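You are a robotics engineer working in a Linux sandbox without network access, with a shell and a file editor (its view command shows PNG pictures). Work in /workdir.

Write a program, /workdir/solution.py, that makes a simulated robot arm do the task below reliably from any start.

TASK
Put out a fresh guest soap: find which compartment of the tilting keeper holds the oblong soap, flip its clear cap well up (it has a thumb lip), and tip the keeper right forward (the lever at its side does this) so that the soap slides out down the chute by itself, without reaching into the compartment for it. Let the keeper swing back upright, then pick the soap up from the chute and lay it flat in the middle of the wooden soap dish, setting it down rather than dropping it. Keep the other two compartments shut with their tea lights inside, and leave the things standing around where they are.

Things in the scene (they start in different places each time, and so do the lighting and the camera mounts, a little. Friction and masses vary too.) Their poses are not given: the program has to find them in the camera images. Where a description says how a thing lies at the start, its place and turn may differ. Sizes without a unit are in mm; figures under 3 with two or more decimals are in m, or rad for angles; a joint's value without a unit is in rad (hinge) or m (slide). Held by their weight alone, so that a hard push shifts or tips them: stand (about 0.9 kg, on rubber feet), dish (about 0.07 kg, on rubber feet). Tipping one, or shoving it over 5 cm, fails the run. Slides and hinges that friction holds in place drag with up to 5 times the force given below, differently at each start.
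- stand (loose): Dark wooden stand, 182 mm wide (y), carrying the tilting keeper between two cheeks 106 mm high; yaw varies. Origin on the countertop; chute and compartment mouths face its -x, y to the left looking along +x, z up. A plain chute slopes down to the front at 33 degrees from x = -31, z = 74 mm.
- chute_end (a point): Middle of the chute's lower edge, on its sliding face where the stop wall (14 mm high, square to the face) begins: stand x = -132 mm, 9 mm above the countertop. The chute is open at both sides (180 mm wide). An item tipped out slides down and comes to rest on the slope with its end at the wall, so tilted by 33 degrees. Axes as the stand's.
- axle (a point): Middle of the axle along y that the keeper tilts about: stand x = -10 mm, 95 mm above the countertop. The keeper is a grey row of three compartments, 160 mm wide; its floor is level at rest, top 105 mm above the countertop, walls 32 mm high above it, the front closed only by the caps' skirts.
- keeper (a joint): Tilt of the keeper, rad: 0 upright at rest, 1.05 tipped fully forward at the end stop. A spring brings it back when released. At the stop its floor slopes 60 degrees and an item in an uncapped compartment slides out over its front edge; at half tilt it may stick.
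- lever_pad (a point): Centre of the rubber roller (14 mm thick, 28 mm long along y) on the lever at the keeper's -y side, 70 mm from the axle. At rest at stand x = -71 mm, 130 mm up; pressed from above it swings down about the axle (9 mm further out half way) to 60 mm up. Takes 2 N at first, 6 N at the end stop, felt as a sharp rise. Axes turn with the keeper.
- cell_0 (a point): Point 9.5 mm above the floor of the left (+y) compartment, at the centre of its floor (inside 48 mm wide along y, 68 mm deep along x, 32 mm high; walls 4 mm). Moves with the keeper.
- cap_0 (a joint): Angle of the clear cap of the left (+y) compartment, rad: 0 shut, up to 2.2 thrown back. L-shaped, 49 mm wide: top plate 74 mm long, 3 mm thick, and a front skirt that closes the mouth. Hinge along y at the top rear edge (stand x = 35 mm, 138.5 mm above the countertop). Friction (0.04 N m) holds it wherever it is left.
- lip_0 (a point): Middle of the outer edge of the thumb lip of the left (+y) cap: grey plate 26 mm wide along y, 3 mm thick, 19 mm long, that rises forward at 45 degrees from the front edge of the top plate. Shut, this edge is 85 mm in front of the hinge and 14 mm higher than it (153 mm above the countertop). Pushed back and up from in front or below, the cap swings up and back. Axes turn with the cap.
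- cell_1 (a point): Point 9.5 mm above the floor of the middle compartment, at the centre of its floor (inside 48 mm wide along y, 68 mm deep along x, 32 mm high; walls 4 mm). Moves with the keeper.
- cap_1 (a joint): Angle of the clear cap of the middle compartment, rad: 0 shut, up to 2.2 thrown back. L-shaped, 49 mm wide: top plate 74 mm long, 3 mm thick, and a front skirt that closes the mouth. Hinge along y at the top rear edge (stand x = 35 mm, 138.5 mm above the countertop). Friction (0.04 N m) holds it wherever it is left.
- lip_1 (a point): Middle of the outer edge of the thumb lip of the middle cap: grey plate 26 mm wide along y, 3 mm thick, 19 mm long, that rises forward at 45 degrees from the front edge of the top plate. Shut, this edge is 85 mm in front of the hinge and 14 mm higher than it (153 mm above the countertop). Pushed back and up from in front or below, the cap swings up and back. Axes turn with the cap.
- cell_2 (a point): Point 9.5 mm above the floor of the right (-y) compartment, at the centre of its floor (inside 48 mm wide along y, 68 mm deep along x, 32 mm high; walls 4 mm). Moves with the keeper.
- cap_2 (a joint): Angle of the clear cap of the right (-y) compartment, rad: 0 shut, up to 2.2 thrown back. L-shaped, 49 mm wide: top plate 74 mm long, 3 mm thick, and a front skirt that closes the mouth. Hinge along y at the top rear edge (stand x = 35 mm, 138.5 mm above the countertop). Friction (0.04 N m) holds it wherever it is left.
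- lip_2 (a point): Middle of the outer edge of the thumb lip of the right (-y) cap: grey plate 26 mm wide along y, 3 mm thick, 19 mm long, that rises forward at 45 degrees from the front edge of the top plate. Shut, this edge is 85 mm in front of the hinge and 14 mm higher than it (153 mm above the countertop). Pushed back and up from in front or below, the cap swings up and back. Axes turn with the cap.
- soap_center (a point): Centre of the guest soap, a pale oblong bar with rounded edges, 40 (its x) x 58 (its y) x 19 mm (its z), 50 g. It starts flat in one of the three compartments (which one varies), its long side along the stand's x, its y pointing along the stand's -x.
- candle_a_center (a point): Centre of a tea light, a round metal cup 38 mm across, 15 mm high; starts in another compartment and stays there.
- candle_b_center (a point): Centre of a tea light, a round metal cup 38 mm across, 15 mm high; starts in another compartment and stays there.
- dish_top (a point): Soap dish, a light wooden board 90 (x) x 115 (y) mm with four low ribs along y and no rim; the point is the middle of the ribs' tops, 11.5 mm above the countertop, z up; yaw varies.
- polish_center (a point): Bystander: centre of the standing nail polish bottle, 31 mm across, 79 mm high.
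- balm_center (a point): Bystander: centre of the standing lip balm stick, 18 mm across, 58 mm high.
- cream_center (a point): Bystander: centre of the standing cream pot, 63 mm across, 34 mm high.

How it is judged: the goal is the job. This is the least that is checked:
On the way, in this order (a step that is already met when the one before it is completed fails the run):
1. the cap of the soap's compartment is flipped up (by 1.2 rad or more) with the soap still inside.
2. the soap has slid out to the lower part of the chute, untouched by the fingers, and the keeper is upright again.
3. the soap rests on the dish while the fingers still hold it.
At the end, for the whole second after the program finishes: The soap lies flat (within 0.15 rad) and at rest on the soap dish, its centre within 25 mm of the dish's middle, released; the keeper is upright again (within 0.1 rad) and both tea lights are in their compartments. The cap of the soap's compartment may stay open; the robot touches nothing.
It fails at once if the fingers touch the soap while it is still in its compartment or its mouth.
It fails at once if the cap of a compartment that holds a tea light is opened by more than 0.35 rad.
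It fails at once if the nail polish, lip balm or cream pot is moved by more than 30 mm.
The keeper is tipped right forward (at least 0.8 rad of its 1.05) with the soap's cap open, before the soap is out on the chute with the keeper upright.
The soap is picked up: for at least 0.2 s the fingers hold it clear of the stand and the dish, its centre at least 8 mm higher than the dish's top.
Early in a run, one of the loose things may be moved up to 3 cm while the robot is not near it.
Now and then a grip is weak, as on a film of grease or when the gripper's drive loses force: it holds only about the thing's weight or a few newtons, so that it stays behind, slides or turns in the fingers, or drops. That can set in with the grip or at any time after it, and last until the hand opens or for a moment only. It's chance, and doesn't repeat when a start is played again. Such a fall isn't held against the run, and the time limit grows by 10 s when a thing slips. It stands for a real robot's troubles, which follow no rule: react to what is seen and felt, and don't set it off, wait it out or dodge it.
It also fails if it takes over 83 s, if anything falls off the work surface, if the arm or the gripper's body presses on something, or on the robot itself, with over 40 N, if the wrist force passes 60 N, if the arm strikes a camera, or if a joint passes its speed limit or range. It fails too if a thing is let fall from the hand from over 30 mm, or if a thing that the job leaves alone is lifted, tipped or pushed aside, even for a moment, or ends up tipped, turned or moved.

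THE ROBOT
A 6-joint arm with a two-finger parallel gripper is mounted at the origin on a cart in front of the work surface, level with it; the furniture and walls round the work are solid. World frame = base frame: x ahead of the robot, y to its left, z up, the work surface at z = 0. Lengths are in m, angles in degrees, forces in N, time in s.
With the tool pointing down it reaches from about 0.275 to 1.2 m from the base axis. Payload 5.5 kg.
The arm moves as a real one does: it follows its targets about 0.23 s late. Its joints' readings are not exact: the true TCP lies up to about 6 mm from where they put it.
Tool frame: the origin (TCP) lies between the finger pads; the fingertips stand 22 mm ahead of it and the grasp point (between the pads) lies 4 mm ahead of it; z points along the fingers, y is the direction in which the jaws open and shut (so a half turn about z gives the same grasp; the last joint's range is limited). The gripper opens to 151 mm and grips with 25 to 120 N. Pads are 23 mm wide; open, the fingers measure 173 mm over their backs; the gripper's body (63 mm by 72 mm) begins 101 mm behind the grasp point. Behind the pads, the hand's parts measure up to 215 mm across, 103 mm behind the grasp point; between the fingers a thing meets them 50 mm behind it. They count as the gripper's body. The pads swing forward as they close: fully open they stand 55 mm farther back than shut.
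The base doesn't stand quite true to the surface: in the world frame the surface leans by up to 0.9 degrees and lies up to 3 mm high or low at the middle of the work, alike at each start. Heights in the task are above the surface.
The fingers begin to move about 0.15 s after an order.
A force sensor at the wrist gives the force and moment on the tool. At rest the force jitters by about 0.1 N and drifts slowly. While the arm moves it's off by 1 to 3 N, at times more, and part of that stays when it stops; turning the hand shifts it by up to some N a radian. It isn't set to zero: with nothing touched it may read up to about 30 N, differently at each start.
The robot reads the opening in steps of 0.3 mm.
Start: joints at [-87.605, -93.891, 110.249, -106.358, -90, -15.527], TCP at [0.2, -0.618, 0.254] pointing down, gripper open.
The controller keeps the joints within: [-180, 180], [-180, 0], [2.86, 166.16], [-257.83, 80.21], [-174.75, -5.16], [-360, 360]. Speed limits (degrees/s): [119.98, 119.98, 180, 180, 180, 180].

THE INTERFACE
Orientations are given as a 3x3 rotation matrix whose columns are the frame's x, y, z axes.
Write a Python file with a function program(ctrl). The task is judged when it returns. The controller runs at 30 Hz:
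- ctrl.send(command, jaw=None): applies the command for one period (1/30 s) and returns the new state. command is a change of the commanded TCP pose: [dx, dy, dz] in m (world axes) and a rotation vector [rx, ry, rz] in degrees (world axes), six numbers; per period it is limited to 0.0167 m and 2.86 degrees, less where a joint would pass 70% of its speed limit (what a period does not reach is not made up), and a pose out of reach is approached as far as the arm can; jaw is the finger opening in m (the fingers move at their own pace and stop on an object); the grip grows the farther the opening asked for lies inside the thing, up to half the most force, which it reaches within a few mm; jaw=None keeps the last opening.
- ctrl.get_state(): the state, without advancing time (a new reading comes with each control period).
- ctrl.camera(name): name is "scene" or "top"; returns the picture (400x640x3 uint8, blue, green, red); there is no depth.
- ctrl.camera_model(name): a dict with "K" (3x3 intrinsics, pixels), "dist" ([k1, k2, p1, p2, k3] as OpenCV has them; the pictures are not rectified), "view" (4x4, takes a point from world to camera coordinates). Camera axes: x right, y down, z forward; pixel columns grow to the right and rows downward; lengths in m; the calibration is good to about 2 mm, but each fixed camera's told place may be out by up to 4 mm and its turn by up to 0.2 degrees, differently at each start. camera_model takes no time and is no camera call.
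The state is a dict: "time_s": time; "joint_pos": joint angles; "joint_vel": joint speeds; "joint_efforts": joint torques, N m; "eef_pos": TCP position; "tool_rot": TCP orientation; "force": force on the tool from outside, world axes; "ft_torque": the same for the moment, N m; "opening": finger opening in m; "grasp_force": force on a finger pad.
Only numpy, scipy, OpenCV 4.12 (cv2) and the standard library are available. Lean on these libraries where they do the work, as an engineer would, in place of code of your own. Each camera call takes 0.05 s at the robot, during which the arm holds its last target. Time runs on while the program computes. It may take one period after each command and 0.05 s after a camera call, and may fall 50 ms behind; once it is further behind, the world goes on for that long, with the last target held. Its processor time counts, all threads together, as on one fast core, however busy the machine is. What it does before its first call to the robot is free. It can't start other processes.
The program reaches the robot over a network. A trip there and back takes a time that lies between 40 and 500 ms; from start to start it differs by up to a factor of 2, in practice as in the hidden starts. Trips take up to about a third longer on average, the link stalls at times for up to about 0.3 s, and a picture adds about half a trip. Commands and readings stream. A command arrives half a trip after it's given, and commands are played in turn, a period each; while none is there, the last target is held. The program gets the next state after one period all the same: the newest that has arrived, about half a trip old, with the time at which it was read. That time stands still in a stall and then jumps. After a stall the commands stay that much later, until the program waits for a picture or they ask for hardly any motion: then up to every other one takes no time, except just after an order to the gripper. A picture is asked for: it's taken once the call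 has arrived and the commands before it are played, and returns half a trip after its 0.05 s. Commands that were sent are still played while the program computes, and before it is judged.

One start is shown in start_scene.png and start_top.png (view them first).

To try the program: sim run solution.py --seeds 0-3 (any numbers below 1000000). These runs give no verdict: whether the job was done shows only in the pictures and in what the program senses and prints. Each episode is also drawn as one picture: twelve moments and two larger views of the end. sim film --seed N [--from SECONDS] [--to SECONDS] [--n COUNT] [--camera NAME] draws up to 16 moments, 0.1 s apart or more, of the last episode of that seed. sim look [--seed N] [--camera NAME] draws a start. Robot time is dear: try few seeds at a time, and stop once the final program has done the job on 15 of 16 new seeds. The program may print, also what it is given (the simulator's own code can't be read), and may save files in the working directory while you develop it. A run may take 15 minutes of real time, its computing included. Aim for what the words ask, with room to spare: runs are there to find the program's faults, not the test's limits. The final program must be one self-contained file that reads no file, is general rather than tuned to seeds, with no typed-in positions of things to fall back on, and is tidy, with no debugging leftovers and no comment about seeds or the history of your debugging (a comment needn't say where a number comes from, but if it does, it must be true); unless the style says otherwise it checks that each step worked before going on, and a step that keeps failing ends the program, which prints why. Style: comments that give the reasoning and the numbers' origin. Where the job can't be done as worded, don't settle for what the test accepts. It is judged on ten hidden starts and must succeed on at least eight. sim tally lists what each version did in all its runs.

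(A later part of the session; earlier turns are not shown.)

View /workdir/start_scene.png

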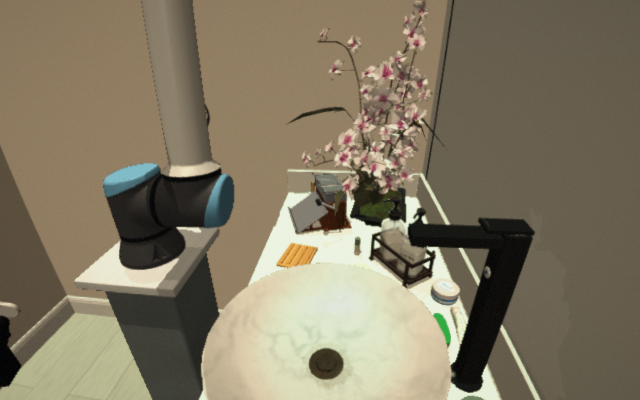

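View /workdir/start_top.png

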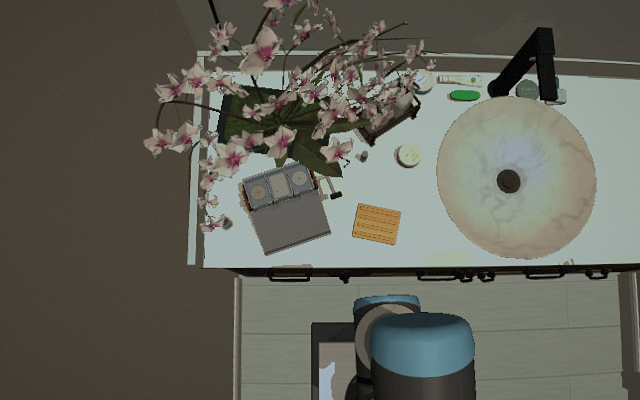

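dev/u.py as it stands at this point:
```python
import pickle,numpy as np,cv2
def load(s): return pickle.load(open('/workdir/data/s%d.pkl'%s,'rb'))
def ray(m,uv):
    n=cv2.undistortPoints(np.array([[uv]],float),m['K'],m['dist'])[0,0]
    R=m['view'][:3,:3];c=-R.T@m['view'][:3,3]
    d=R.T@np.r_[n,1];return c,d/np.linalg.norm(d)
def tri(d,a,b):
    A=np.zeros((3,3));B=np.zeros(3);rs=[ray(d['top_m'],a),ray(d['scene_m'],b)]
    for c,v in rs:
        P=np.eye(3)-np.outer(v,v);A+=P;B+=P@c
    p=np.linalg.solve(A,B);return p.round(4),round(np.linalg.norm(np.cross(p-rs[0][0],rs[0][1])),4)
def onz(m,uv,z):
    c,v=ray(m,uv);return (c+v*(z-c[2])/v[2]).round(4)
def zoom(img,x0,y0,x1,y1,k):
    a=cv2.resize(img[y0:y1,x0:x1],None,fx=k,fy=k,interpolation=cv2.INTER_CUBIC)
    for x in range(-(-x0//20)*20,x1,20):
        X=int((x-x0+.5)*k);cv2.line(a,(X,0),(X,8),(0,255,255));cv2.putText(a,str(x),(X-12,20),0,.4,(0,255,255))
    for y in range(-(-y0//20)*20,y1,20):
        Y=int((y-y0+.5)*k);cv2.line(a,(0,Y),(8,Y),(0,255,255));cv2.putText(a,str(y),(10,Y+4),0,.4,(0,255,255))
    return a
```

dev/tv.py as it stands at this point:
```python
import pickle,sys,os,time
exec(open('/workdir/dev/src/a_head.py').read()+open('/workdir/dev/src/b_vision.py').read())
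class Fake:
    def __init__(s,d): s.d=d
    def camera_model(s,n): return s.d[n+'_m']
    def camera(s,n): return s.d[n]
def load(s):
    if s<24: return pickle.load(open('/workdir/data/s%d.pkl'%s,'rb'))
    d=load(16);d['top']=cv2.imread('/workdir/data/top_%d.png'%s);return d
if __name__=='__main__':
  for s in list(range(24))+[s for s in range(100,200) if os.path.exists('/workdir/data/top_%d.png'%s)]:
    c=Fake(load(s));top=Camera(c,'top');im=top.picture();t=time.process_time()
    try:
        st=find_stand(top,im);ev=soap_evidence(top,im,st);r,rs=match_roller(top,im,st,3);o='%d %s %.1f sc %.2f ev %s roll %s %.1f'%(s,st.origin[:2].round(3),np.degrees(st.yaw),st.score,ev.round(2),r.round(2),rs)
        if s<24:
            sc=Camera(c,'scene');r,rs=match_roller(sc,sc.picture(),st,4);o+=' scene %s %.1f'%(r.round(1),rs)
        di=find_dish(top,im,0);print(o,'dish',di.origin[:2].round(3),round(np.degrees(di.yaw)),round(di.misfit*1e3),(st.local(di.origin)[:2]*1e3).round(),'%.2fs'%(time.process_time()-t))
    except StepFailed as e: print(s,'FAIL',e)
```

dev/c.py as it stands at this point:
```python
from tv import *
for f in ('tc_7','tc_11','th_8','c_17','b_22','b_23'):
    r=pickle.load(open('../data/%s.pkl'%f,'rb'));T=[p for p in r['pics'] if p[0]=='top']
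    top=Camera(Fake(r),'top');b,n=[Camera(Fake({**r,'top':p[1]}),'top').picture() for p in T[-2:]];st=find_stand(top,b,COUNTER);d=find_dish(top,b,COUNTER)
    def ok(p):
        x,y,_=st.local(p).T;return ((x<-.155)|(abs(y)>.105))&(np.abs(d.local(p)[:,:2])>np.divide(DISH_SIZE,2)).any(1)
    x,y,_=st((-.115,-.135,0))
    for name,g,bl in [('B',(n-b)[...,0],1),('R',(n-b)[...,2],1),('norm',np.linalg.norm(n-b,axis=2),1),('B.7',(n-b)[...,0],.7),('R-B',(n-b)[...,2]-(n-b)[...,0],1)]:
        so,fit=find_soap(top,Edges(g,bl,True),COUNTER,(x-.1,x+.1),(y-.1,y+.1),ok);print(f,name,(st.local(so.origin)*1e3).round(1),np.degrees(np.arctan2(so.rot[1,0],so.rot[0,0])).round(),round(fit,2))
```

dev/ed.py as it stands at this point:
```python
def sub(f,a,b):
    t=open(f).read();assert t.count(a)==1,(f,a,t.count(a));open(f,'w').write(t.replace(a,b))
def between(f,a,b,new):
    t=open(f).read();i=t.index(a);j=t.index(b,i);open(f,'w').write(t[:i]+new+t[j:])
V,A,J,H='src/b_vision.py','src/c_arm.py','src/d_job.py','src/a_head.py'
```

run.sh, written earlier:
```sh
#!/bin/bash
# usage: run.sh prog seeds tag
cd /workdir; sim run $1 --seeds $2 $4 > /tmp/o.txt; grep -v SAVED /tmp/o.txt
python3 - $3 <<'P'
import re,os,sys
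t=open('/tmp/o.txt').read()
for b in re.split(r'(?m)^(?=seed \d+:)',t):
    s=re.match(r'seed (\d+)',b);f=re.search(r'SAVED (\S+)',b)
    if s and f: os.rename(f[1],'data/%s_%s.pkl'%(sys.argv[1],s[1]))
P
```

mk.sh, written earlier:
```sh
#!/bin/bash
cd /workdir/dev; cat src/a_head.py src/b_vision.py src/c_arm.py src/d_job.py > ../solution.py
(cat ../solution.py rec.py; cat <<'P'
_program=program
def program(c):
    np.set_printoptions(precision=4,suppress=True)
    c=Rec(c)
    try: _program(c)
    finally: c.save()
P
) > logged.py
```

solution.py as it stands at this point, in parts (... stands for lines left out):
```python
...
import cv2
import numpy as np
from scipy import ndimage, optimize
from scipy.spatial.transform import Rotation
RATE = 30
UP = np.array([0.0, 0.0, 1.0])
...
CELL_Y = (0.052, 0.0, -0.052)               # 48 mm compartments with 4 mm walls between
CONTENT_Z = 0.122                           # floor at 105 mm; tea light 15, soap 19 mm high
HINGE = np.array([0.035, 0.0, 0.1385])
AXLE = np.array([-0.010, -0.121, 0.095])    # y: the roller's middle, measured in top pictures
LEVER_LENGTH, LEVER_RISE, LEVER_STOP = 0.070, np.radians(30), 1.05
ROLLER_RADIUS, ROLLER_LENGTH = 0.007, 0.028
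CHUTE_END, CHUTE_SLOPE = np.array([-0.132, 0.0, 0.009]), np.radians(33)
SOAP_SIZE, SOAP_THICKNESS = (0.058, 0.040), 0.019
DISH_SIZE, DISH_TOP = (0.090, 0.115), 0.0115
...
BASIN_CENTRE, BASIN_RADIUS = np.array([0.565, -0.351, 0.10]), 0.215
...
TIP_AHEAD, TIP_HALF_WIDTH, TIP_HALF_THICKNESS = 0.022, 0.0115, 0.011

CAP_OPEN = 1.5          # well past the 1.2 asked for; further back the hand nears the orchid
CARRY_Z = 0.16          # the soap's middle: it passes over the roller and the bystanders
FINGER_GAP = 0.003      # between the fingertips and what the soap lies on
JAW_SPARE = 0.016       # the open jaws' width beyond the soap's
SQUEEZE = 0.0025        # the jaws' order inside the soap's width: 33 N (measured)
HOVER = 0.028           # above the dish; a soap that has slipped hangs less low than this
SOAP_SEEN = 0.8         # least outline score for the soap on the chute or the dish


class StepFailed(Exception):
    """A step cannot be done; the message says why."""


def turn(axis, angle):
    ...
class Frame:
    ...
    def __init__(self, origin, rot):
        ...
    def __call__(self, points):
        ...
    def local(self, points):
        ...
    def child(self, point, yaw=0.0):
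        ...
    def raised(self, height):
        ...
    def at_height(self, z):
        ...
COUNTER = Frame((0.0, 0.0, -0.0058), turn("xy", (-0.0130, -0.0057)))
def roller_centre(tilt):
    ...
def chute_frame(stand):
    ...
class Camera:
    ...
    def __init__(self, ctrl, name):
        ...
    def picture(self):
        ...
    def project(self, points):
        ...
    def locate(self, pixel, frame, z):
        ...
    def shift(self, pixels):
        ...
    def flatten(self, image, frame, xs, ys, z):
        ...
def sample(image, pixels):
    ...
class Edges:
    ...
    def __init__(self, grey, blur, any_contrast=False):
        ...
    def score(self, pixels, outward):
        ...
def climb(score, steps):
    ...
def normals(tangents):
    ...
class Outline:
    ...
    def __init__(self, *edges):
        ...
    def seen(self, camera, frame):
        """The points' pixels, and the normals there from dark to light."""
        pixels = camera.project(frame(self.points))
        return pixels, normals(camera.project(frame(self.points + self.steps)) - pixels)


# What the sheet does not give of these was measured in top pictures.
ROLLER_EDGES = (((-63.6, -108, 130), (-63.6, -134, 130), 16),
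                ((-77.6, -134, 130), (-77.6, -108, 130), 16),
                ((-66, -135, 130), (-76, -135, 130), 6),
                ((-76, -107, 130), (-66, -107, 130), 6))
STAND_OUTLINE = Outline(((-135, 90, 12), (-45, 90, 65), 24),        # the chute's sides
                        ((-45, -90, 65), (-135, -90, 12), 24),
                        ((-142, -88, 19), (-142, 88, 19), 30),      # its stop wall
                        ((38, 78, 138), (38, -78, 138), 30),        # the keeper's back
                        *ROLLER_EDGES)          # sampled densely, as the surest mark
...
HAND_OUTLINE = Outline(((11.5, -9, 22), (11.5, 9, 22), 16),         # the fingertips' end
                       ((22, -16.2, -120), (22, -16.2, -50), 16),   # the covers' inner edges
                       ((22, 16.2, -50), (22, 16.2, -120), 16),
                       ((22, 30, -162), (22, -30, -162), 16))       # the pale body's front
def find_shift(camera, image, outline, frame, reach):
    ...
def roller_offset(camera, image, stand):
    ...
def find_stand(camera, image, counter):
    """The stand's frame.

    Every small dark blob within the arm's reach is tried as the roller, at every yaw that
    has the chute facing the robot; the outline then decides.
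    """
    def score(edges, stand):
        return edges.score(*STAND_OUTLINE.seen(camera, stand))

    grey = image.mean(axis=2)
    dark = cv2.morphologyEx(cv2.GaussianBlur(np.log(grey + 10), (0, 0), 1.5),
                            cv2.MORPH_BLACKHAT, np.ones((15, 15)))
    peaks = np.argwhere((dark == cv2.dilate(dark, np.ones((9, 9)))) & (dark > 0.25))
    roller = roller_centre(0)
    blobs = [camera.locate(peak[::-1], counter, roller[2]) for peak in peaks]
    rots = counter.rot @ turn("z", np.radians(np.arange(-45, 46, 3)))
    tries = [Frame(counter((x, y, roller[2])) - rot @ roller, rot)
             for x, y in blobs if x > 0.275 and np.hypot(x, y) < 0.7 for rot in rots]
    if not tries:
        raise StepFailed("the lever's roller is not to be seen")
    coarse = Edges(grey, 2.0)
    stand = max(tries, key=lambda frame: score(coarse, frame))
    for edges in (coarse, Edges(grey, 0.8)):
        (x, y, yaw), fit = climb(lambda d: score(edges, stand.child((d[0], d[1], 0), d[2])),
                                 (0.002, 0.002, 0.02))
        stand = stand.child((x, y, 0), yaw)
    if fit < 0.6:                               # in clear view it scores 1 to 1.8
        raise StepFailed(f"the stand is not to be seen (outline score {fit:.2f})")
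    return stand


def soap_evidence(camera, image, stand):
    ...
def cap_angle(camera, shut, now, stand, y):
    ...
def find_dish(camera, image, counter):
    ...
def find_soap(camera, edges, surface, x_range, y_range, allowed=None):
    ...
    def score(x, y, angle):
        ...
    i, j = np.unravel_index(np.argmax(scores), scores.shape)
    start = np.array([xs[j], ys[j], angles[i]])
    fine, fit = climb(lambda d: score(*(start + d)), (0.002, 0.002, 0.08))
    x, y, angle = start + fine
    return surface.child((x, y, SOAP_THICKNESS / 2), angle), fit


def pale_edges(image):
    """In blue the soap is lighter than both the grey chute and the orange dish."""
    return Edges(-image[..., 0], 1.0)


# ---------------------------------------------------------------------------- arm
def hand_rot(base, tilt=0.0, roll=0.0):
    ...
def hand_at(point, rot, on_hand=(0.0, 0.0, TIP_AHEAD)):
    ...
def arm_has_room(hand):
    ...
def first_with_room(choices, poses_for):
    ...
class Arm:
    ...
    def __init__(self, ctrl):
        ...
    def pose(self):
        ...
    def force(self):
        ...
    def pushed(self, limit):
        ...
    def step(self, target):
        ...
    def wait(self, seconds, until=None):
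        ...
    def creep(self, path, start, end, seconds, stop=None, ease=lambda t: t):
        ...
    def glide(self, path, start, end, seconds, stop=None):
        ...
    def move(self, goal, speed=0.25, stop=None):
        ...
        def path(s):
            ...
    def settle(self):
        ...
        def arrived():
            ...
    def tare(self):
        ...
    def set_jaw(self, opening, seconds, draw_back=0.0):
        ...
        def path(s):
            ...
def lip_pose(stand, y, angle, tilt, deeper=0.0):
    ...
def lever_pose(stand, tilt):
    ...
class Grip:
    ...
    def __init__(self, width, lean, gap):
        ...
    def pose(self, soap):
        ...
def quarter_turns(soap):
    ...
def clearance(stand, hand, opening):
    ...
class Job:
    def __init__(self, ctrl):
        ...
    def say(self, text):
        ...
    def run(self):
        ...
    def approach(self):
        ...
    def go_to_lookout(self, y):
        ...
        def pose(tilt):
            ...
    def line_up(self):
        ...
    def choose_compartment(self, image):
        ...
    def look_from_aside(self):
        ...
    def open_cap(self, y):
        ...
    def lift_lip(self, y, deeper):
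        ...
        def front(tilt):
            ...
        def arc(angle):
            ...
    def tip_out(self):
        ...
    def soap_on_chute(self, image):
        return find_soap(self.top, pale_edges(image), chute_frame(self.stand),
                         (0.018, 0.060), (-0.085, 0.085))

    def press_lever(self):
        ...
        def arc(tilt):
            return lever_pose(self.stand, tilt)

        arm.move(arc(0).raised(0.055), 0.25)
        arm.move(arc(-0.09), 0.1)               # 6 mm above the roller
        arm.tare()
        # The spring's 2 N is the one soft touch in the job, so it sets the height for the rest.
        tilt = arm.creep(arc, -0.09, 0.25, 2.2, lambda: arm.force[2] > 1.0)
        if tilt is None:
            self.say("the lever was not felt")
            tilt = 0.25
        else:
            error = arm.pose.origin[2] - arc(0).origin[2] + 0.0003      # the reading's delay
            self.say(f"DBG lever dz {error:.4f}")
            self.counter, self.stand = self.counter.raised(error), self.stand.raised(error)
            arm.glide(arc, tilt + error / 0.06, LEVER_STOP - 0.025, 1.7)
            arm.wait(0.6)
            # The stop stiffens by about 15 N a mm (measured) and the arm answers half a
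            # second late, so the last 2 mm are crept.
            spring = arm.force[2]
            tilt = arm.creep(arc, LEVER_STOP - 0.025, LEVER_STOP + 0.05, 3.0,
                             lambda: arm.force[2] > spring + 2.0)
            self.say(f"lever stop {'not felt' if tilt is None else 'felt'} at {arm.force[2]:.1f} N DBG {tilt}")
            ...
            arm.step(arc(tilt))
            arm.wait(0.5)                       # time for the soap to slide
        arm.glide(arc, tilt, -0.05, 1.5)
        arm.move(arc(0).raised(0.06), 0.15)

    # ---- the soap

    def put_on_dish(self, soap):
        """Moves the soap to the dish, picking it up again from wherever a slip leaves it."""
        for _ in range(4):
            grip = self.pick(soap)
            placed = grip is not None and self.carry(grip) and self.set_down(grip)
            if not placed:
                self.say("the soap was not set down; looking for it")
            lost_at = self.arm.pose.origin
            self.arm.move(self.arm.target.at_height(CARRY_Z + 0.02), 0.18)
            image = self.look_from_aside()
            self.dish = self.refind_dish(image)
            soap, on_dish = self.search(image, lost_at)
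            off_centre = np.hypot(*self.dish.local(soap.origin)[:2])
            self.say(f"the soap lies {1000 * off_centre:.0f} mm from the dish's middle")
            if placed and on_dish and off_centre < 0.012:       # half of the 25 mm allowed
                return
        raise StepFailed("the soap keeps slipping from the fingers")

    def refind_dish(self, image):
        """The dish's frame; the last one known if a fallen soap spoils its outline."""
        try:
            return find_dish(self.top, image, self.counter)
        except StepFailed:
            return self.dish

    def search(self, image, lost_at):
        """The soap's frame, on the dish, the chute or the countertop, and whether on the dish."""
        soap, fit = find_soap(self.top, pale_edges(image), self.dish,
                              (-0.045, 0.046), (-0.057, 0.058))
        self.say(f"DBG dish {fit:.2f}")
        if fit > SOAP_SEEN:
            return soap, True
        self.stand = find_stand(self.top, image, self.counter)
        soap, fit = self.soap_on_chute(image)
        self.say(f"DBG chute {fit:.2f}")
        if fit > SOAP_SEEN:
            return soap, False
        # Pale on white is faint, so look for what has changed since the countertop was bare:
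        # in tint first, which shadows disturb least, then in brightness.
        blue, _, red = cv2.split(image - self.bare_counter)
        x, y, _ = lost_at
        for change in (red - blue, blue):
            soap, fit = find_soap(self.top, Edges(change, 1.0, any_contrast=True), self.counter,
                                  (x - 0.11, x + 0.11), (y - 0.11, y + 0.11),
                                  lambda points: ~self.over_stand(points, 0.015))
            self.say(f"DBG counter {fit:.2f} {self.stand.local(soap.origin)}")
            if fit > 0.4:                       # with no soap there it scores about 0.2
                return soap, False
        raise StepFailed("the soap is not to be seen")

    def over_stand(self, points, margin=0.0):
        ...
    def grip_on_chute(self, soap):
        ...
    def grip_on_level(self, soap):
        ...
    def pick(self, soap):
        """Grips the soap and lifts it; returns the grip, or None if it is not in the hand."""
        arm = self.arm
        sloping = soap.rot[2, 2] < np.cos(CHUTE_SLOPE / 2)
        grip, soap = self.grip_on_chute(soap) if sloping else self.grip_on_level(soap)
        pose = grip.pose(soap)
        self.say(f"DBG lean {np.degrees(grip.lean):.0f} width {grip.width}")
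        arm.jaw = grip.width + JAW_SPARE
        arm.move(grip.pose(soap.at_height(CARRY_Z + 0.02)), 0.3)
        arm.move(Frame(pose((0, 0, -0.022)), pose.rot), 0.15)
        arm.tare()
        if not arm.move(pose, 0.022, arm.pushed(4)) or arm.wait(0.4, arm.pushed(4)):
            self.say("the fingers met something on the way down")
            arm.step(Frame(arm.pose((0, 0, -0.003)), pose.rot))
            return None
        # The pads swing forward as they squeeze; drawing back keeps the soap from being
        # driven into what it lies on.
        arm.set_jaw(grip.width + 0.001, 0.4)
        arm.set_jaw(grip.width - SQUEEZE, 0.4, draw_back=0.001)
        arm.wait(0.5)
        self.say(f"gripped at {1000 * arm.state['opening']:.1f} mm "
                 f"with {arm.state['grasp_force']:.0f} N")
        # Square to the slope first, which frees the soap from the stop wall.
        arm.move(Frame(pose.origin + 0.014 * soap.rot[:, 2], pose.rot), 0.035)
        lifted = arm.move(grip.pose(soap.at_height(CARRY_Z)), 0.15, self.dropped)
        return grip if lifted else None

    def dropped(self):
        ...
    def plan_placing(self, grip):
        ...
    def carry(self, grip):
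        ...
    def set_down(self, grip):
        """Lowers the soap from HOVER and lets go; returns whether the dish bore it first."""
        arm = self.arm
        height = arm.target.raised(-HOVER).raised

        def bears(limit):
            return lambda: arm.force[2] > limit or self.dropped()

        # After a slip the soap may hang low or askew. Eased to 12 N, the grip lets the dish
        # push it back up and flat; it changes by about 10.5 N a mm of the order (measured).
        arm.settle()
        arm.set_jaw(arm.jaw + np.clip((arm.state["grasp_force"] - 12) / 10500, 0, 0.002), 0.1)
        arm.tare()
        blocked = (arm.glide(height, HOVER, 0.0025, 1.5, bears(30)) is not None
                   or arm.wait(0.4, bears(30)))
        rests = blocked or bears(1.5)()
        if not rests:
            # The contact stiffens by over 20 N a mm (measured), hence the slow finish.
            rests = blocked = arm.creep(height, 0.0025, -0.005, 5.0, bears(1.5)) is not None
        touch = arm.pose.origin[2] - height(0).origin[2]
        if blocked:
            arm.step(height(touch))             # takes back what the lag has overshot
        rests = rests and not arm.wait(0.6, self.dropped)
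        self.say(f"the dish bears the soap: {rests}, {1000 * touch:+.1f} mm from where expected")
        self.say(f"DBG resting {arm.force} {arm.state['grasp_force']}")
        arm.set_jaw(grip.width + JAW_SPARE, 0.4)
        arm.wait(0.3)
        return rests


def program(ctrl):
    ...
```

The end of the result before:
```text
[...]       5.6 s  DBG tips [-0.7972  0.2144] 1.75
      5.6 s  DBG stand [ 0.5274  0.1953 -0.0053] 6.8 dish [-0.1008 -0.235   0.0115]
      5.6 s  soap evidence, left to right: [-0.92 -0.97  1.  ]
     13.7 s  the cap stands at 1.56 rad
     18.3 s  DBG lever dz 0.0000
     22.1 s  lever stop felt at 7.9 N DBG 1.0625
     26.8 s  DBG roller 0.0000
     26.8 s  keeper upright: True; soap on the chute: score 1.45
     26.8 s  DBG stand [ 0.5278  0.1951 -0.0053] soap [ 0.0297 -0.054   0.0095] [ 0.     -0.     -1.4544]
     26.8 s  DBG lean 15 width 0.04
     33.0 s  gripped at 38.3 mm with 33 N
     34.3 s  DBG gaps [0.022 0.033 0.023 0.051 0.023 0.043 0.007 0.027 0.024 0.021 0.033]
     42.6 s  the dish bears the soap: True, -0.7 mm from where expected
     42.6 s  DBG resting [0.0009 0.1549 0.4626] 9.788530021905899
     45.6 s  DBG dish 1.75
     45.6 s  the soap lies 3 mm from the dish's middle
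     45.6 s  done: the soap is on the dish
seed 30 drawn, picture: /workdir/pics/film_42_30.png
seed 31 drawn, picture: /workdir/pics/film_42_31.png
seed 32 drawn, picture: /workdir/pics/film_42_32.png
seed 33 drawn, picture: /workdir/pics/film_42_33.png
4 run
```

```bash
cd /workdir/dev; python3 -c "
from u import *
R=[]
for f in ('d_30','d_31'):
  r=pickle.load(open('../data/%s.pkl'%f,'rb'));T=[p[1] for p in r['pics'] if p[0]=='top'];S=[p[1] for p in r['pics'] if p[0]=='scene'];R.append(np.hstack([zoom(T[-2],240,150,360,270,5),zoom(T[-1],300,150,420,270,5),zoom(S[-1],270,130,390,250,5)]))
cv2.imwrite('/tmp/a.png',np.vstack(R))"; cd ..; sim film --seed 31 --from 17.4 --to 23 --n 12 --camera top
```

View /tmp/a.png

```text
picture: /workdir/pics/part_0_31.png
```

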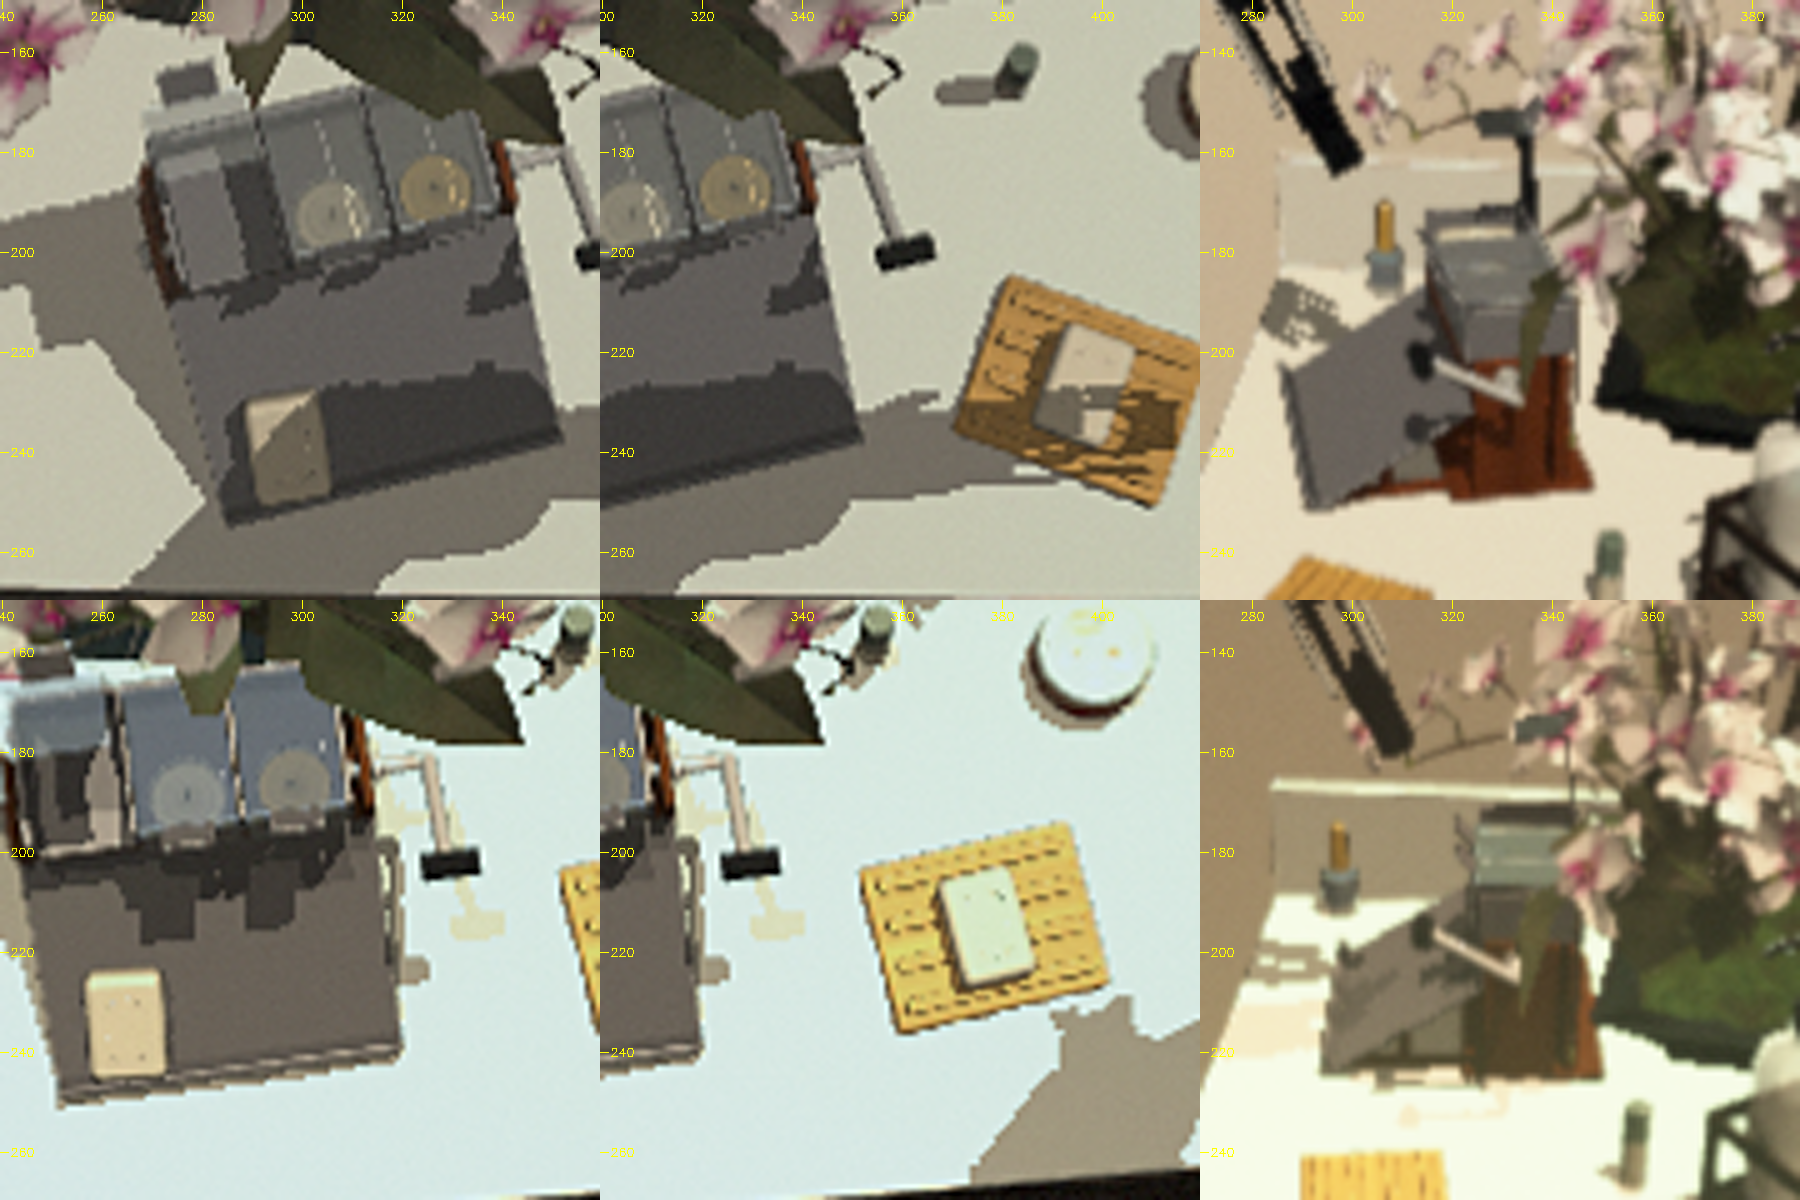

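```bash
cd /workdir/dev; cat > acc.py <<'E'
from tv import *
import glob
S=[(str(s),Camera(Fake(load(s)),'top')) for s in range(24)]
for f in sorted(glob.glob('../data/d_*.pkl')+glob.glob('../data/[bc]_*.pkl')+glob.glob('../data/t[ch]_*.pkl')):
    r=pickle.load(open(f,'rb'));S.append((f[8:-4],Camera(Fake({**r,'top':r['pics'][1][1]}),'top')))
S=[(n,c,c.picture()) for n,c in S]
xs,ys=np.arange(-.046,.0,.001),np.arange(-.1,.1,.001)
def feat(c,im,st):
    L=np.log(im+10);f=np.dstack([L.mean(2),2*(L[...,2]-L[...,0])]);f=f-cv2.GaussianBlur(f,(0,0),2.5)
    return np.tanh(c.flatten(f,st,xs,ys,.125)/.1)*(abs(ys)>.02)[None,:,None]*((xs[:,None]<-.028)|(abs(ys)>.074))[...,None]
def run(fs):
    st=[fs(c,im,COUNTER) for n,c,im in S];T=np.mean([feat(c,im,s) for (n,c,im),s in zip(S,st)],0);o=[]
    for (n,c,im),s in zip(S,st):
        d,_=climb(lambda d:(feat(c,im,s.child((d[0],d[1],0),d[2]))*T).mean()*100,(.001,.001,.01));o.append([d[0]*1e3-52*d[2],d[0]*1e3+52*d[2],d[1]*1e3,np.degrees(d[2])])
    o=np.array(o);print('sd',o.std(0).round(2),'max',abs(o).max(0).round(1),[(S[i][0],o[i].round(1).tolist()) for i in np.argsort(-abs(o[:,:2]).max(1))[:4]]);return st
if __name__=='__main__':
  run(find_stand)
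  base=[((-135,90,12),(-45,90,65),24),((-45,-90,65),(-135,-90,12),24),((-142,-88,19),(-142,88,19),30),((38,78,138),(38,-78,138),30)]
  import tv
  for x in (-131,-132,-133):
    tv.STAND_OUTLINE=Outline(*base,((x,86,9),(x,-86,9),30),*ROLLER_EDGES);run(find_stand)
E
OMP_NUM_THREADS=1 python3 acc.py
cat > c.py <<'E'
from tv import *
import glob
fe={'B':lambda im:-im[...,0],'logB':lambda im:-100*np.log(im[...,0]+10),'logR':lambda im:-100*np.log(im[...,2]+10)}
for k,fn in fe.items():
  neg=[];pos=[]
  for s in list(range(24))+list(range(100,200,2)):
    top=Camera(Fake(load(s)),'top');im=top.picture();a=pickle.load(open('/tmp/p_%d.pkl'%s,'rb'));E=Edges(fn(im),1.)
    neg.append((find_soap(top,E,chute_frame(Frame(*a[:2])),(.018,.06),(-.085,.085))[1],find_soap(top,E,Frame(*a[2:]),(-.045,.046),(-.057,.058))[1]))
  for f in glob.glob('../data/[abcd]_*.pkl'):
    r=pickle.load(open(f,'rb'));T=[p for p in r['pics'] if p[0]=='top'];top=Camera(Fake(r),'top');b,n=[Camera(Fake({**r,'top':p[1]}),'top').picture() for p in T[-2:]]
    pos.append((find_soap(top,Edges(fn(b),1.),chute_frame(find_stand(top,b,COUNTER)),(.018,.06),(-.085,.085))[1],find_soap(top,Edges(fn(n),1.),find_dish(top,b,COUNTER),(-.045,.046),(-.057,.058))[1]))
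  print(k,'empty max',np.max(neg,0).round(2),'soap min',np.min(pos,0).round(2))
E
OMP_NUM_THREADS=1 python3 c.py
```

```text
sd [1.19 0.65 0.55 0.35] max [3.6 2.  1.2 1. ] [('9', [3.6, 2.0, -1.2, -0.9]), ('14', [-2.8, -1.1, 0.0, 1.0]), ('17', [2.5, 1.5, -0.9, -0.5]), ('d_31', [2.1, 0.9, -0.5, -0.6])]
sd [0.72 0.39 0.47 0.28] max [2.  0.9 1.2 0.9] [('14', [-2.0, -0.4, -0.3, 0.9]), ('0', [1.5, 0.2, 0.4, -0.7]), ('17', [1.3, 0.8, -0.6, -0.3]), ('c_17', [1.2, 0.9, -0.7, -0.2])]
sd [0.99 0.55 0.51 0.32] max [4.7 2.6 1.8 1.2] [('9', [4.7, 2.6, -1.8, -1.2]), ('tc_11', [1.6, 0.6, -0.5, -0.5]), ('c_17', [1.5, 0.9, -0.8, -0.3]), ('0', [1.3, 0.3, 0.6, -0.5])]
sd [1.52 0.78 0.68 0.45] max [5.2 2.7 1.9 1.4] [('9', [5.2, 2.7, -1.9, -1.4]), ('17', [4.0, 2.1, -1.5, -1.0]), ('0', [3.2, 1.2, -0.1, -1.1]), ('1', [2.9, 1.6, -1.5, -0.7])]
B empty max [0.39 0.57] soap min [0.87 1.3 ]
logB empty max [0.33 0.57] soap min [0.97 1.37]
logR empty max [0.34 0.51] soap min [1.22 0.19]
```

```bash
cd /workdir/dev; cat > c.py <<'E'
from acc import *
import tv
for xf,xw,nf,nw in ((-142,-130,30,30),(-141,-131,30,30),(-141,-130,30,30),(-141.5,-130.5,20,40),(-141,-130.5,20,40),(-141,-130.5,30,50)):
    tv.STAND_OUTLINE=Outline(((-135,90,12),(-45,90,65),24),((-45,-90,65),(-135,-90,12),24),((xf,-88,19),(xf,88,19),nf),((38,78,138),(38,-78,138),30),((xw,86,9),(xw,-86,9),nw),*ROLLER_EDGES)
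    print(xf,xw,nf,nw);st=run(find_stand);ro=[roller_offset(c,im,s)*1e3 for (n,c,im),s in zip(S,st)];fit=[Edges(im.mean(2),.8).score(*tv.STAND_OUTLINE.seen(c,s)) for (n,c,im),s in zip(S,st)];print('  roller',np.mean(ro).round(2),np.std(ro).round(2),'fit min',min(fit))
E
OMP_NUM_THREADS=1 python3 c.py
```

```text
-142 -130 30 30
sd [0.79 0.45 0.5  0.28] max [1.9 1.  1.2 0.7] [('d_31', [-1.9, -0.6, 1.2, 0.7]), ('9', [1.6, 1.0, -0.4, -0.3]), ('14', [-1.5, -0.4, -0.4, 0.6]), ('0', [1.5, 0.3, 0.4, -0.6])]
  roller 0.21 0.16 fit min 0.9437378618013791
-141 -131 30 30
sd [0.99 0.55 0.55 0.33] max [4.3 2.4 1.6 1. ] [('9', [4.3, 2.4, -1.6, -1.0]), ('0', [1.8, 0.3, 0.3, -0.8]), ('14', [-1.7, -0.4, -0.3, 0.7]), ('d_31', [-1.1, -0.4, 0.9, 0.4])]
  roller 0.18 0.22 fit min 0.9380155392005622
-141 -130 30 30
sd [0.91 0.47 0.54 0.32] max [2.6 0.9 1.4 0.9] [('d_31', [-2.6, -0.9, 1.4, 0.9]), ('14', [-2.2, -0.7, -0.2, 0.8]), ('0', [1.7, 0.4, 0.2, -0.7]), ('9', [1.4, 0.9, -0.5, -0.3])]
  roller 0.25 0.19 fit min 0.9386486444449809
-141.5 -130.5 20 40
sd [0.74 0.46 0.51 0.31] max [2.1 1.4 1.3 0.8] [('14', [-2.1, -0.6, -0.3, 0.8]), ('d_31', [-2.0, -0.6, 1.3, 0.7]), ('0', [1.6, 0.3, 0.5, -0.7]), ('tc_11', [-0.0, -1.4, -1.3, -0.7])]
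  roller 0.14 0.2 fit min 0.8409717590046093
-141 -130.5 20 40
sd [0.75 0.48 0.51 0.32] max [1.9 1.4 1.3 0.8] [('d_31', [-1.9, -0.7, 1.3, 0.7]), ('0', [1.8, 0.3, 0.3, -0.8]), ('14', [-1.7, -0.5, -0.3, 0.7]), ('tc_11', [-0.0, -1.4, -1.3, -0.7])]
  roller 0.14 0.2 fit min 0.8400507346080475
-141 -130.5 30 50
sd [1.35 0.92 0.9  1.11] max [7.  4.8 4.1 6.5] [('tc_11', [7.0, -4.8, -4.1, -6.5]), ('d_31', [-2.5, -1.0, 1.8, 0.9]), ('0', [1.5, 0.6, 0.5, -0.5]), ('11', [1.2, 0.5, -0.2, -0.4])]
  roller 0.13 0.21 fit min 0.8500760226630256
```

```bash
cd /workdir/dev; python3 - <<'E'
from ed import *
import re
sub(V,'''                        ((-142, -88, 19), (-142, 88, 19), 30),      # its stop wall
''','''                        ((-142, -88, 19), (-142, 88, 19), 30),      # its stop wall's top
                        ((-130.5, 86, 9), (-130.5, -86, 9), 30),    # and shaded foot
''')
sub(V,"fit < 0.6:                               # in clear view it scores 1 to 1.8","fit < 0.55:                              # in the dimmest pictures it scores about 0.9")
between(V,'def pale_edges','\n\n\n','''def pale_edges(channel):
    """Edges of a light thing, by ratio of brightness so that they count alike in shadow."""
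    return Edges(-100 * np.log(channel + 10), 1.0)''')
sub(J,'''        return find_soap(self.top, pale_edges(image), chute''','''        """Against the grey chute the soap stands out best in red."""
        return find_soap(self.top, pale_edges(image[..., 2]), chute''')
between(J,'    def put_on_dish','    def refind_dish','''    def put_on_dish(self, soap):
        """Moves the soap to the dish, picking it up again from wherever a slip leaves it."""
        for _ in range(4):
            grip = self.pick(soap)
            placed = grip is not None and self.carry(grip) and self.set_down(grip)
            if not placed:
                self.say("the soap was not set down; looking for it")
            route = np.array([soap.origin, self.arm.pose.origin])
            self.arm.move(self.arm.target.at_height(CARRY_Z + 0.02), 0.18)
            image = self.look_from_aside()
            self.dish = self.refind_dish(image)
            soap, on_dish = self.search(image, route)
            off_centre = np.hypot(*self.dish.local(soap.origin)[:2])
            self.say(f"the soap lies {1000 * off_centre:.0f} mm from the dish's middle")
            if placed and on_dish and off_centre < 0.012:       # half of the 25 mm allowed
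                return
        raise StepFailed("four tries did not get the soap to the dish's middle")

''')
sub(J,'''    def search(self, image, lost_at):
        """The soap's frame, on the dish, the chute or the countertop, and whether on the dish."""
        soap, fit = find_soap(self.top, pale_edges(image), self.dish,
''','''    def search(self, image, route):
        """The soap's frame and whether it is on the dish.

        Else it is on the chute, or on the countertop near the route it was carried along.
        """
        soap, fit = find_soap(self.top, pale_edges(image[..., 0]), self.dish,   # orange lacks blue
''')
between(J,'        x, y, _ = lost_at','            self.say(f"DBG counter','''        x_range, y_range, _ = np.c_[route.min(axis=0) - 0.1, route.max(axis=0) + 0.1]
        for change in (red - blue, blue):
            soap, fit = find_soap(self.top, Edges(change, 1.0, any_contrast=True), self.counter,
                                  x_range, y_range, lambda points: ~self.over_stand(points, 0.015))
''')
sub(J,'''        # Square to the slope first''','''        if arm.state["grasp_force"] < 15:       # half of what it should be
            arm.set_jaw(grip.width + JAW_SPARE, 0.4)
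            arm.wait(0.3)
            return None
        # Square to the slope first''')
between(J,"        blocked = (arm.glide","        arm.set_jaw(grip.width + JAW_SPARE, 0.4)\n        arm.wait(0.3)\n        return rests",'''        if arm.glide(height, HOVER, 0.0025, 1.5, bears(30)) is not None or arm.wait(0.4, bears(30)):
            arm.step(arm.pose)                  # takes back what the lag has overshot
            felt = True
        else:
            # The contact stiffens by over 20 N a mm (measured), hence the slow finish.
            felt = arm.creep(height, 0.0025, -0.005, 5.0, bears(1.5)) is not None
        rests = felt and not arm.wait(0.6, self.dropped)
        if rests:
            self.say(f"the soap rests on the dish, pressed with {arm.force[2]:.0f} N")
''')
sub(J," DBG {tilt}","")
t=open(J).read();t=re.sub(r'(?m)^ *self\.say\(f"DBG.*\n','',t);open(J,'w').write(t)
sub(H,"SOAP_SEEN = 0.8         # least outline score for the soap on the chute or the dish","SOAP_SEEN = 0.8         # outline score: an empty chute or dish gave under 0.6, the soap over 1.2")
E
./mk.sh; grep -n DBG ../solution.py; cat > c.py <<'E'
from tv import *
o=[]
for s in list(range(24))+list(range(100,200)):
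    top=Camera(Fake(load(s)),'top');im=top.picture();st=find_stand(top,im,COUNTER);a=pickle.load(open('/tmp/p_%d.pkl'%s,'rb'));e=np.sort(soap_evidence(top,im,st))
    o.append((s,np.linalg.norm(st((-.05,.052,.15))-Frame(*a[:2])((-.05,.052,.15)))*1e3,e[2]-e[1],Edges(im.mean(2),.8).score(*STAND_OUTLINE.seen(top,st))))
o=np.array(o);np.set_printoptions(suppress=True,precision=2);print(o[np.argsort(-o[:,1])[:5]],o.min(0))
E
OMP_NUM_THREADS=1 python3 c.py; ./run.sh dev/logged.py 0 e;  ./run.sh dev/logged.py 20 e
```

```text
[[129.     5.86   1.78   0.8 ]
 [155.     4.01   1.86   1.14]
 [111.     3.71   1.85   1.22]
 [166.     3.17   1.93   1.06]
 [187.     3.06   1.71   1.14]] [0.   0.   0.83 0.8 ]
seed 0: ran (46.98 s, 1.02 s of it while the program computed)
  peaks (forces smoothed over 0.04 s; joint_speed as a share of its limit): {'wrist_N': 15.96, 'joint_speed': 0.6}
  printed:
      5.6 s  soap evidence, left to right: [-0.98  1.02 -0.67]
     13.3 s  the cap stands at 1.58 rad
     21.8 s  lever stop felt at 8.0 N
     26.7 s  keeper upright: True; soap on the chute: score 1.50
     33.3 s  gripped at 38.3 mm with 33 N
     42.2 s  the soap rests on the dish, pressed with 15 N
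     45.0 s  the soap lies 2 mm from the dish's middle
     45.0 s  done: the soap is on the dish
seed 0 drawn, picture: /workdir/pics/film_43_0.png
1 run
seed 20: ran (47.48 s, 0.75 s of it while the program computed)
  peaks (forces smoothed over 0.04 s; joint_speed as a share of its limit): {'wrist_N': 14.43, 'joint_speed': 0.59}
  printed:
      5.6 s  soap evidence, left to right: [ 0.97 -0.98 -0.94]
     13.6 s  the cap stands at 1.53 rad
     22.2 s  lever stop felt at 8.0 N
     27.1 s  keeper upright: True; soap on the chute: score 1.50
     33.5 s  gripped at 38.6 mm with 34 N
     42.7 s  the soap rests on the dish, pressed with 11 N
     45.6 s  the soap lies 3 mm from the dish's middle
     45.6 s  done: the soap is on the dish
seed 20 drawn, picture: /workdir/pics/film_44_20.png
1 run
```

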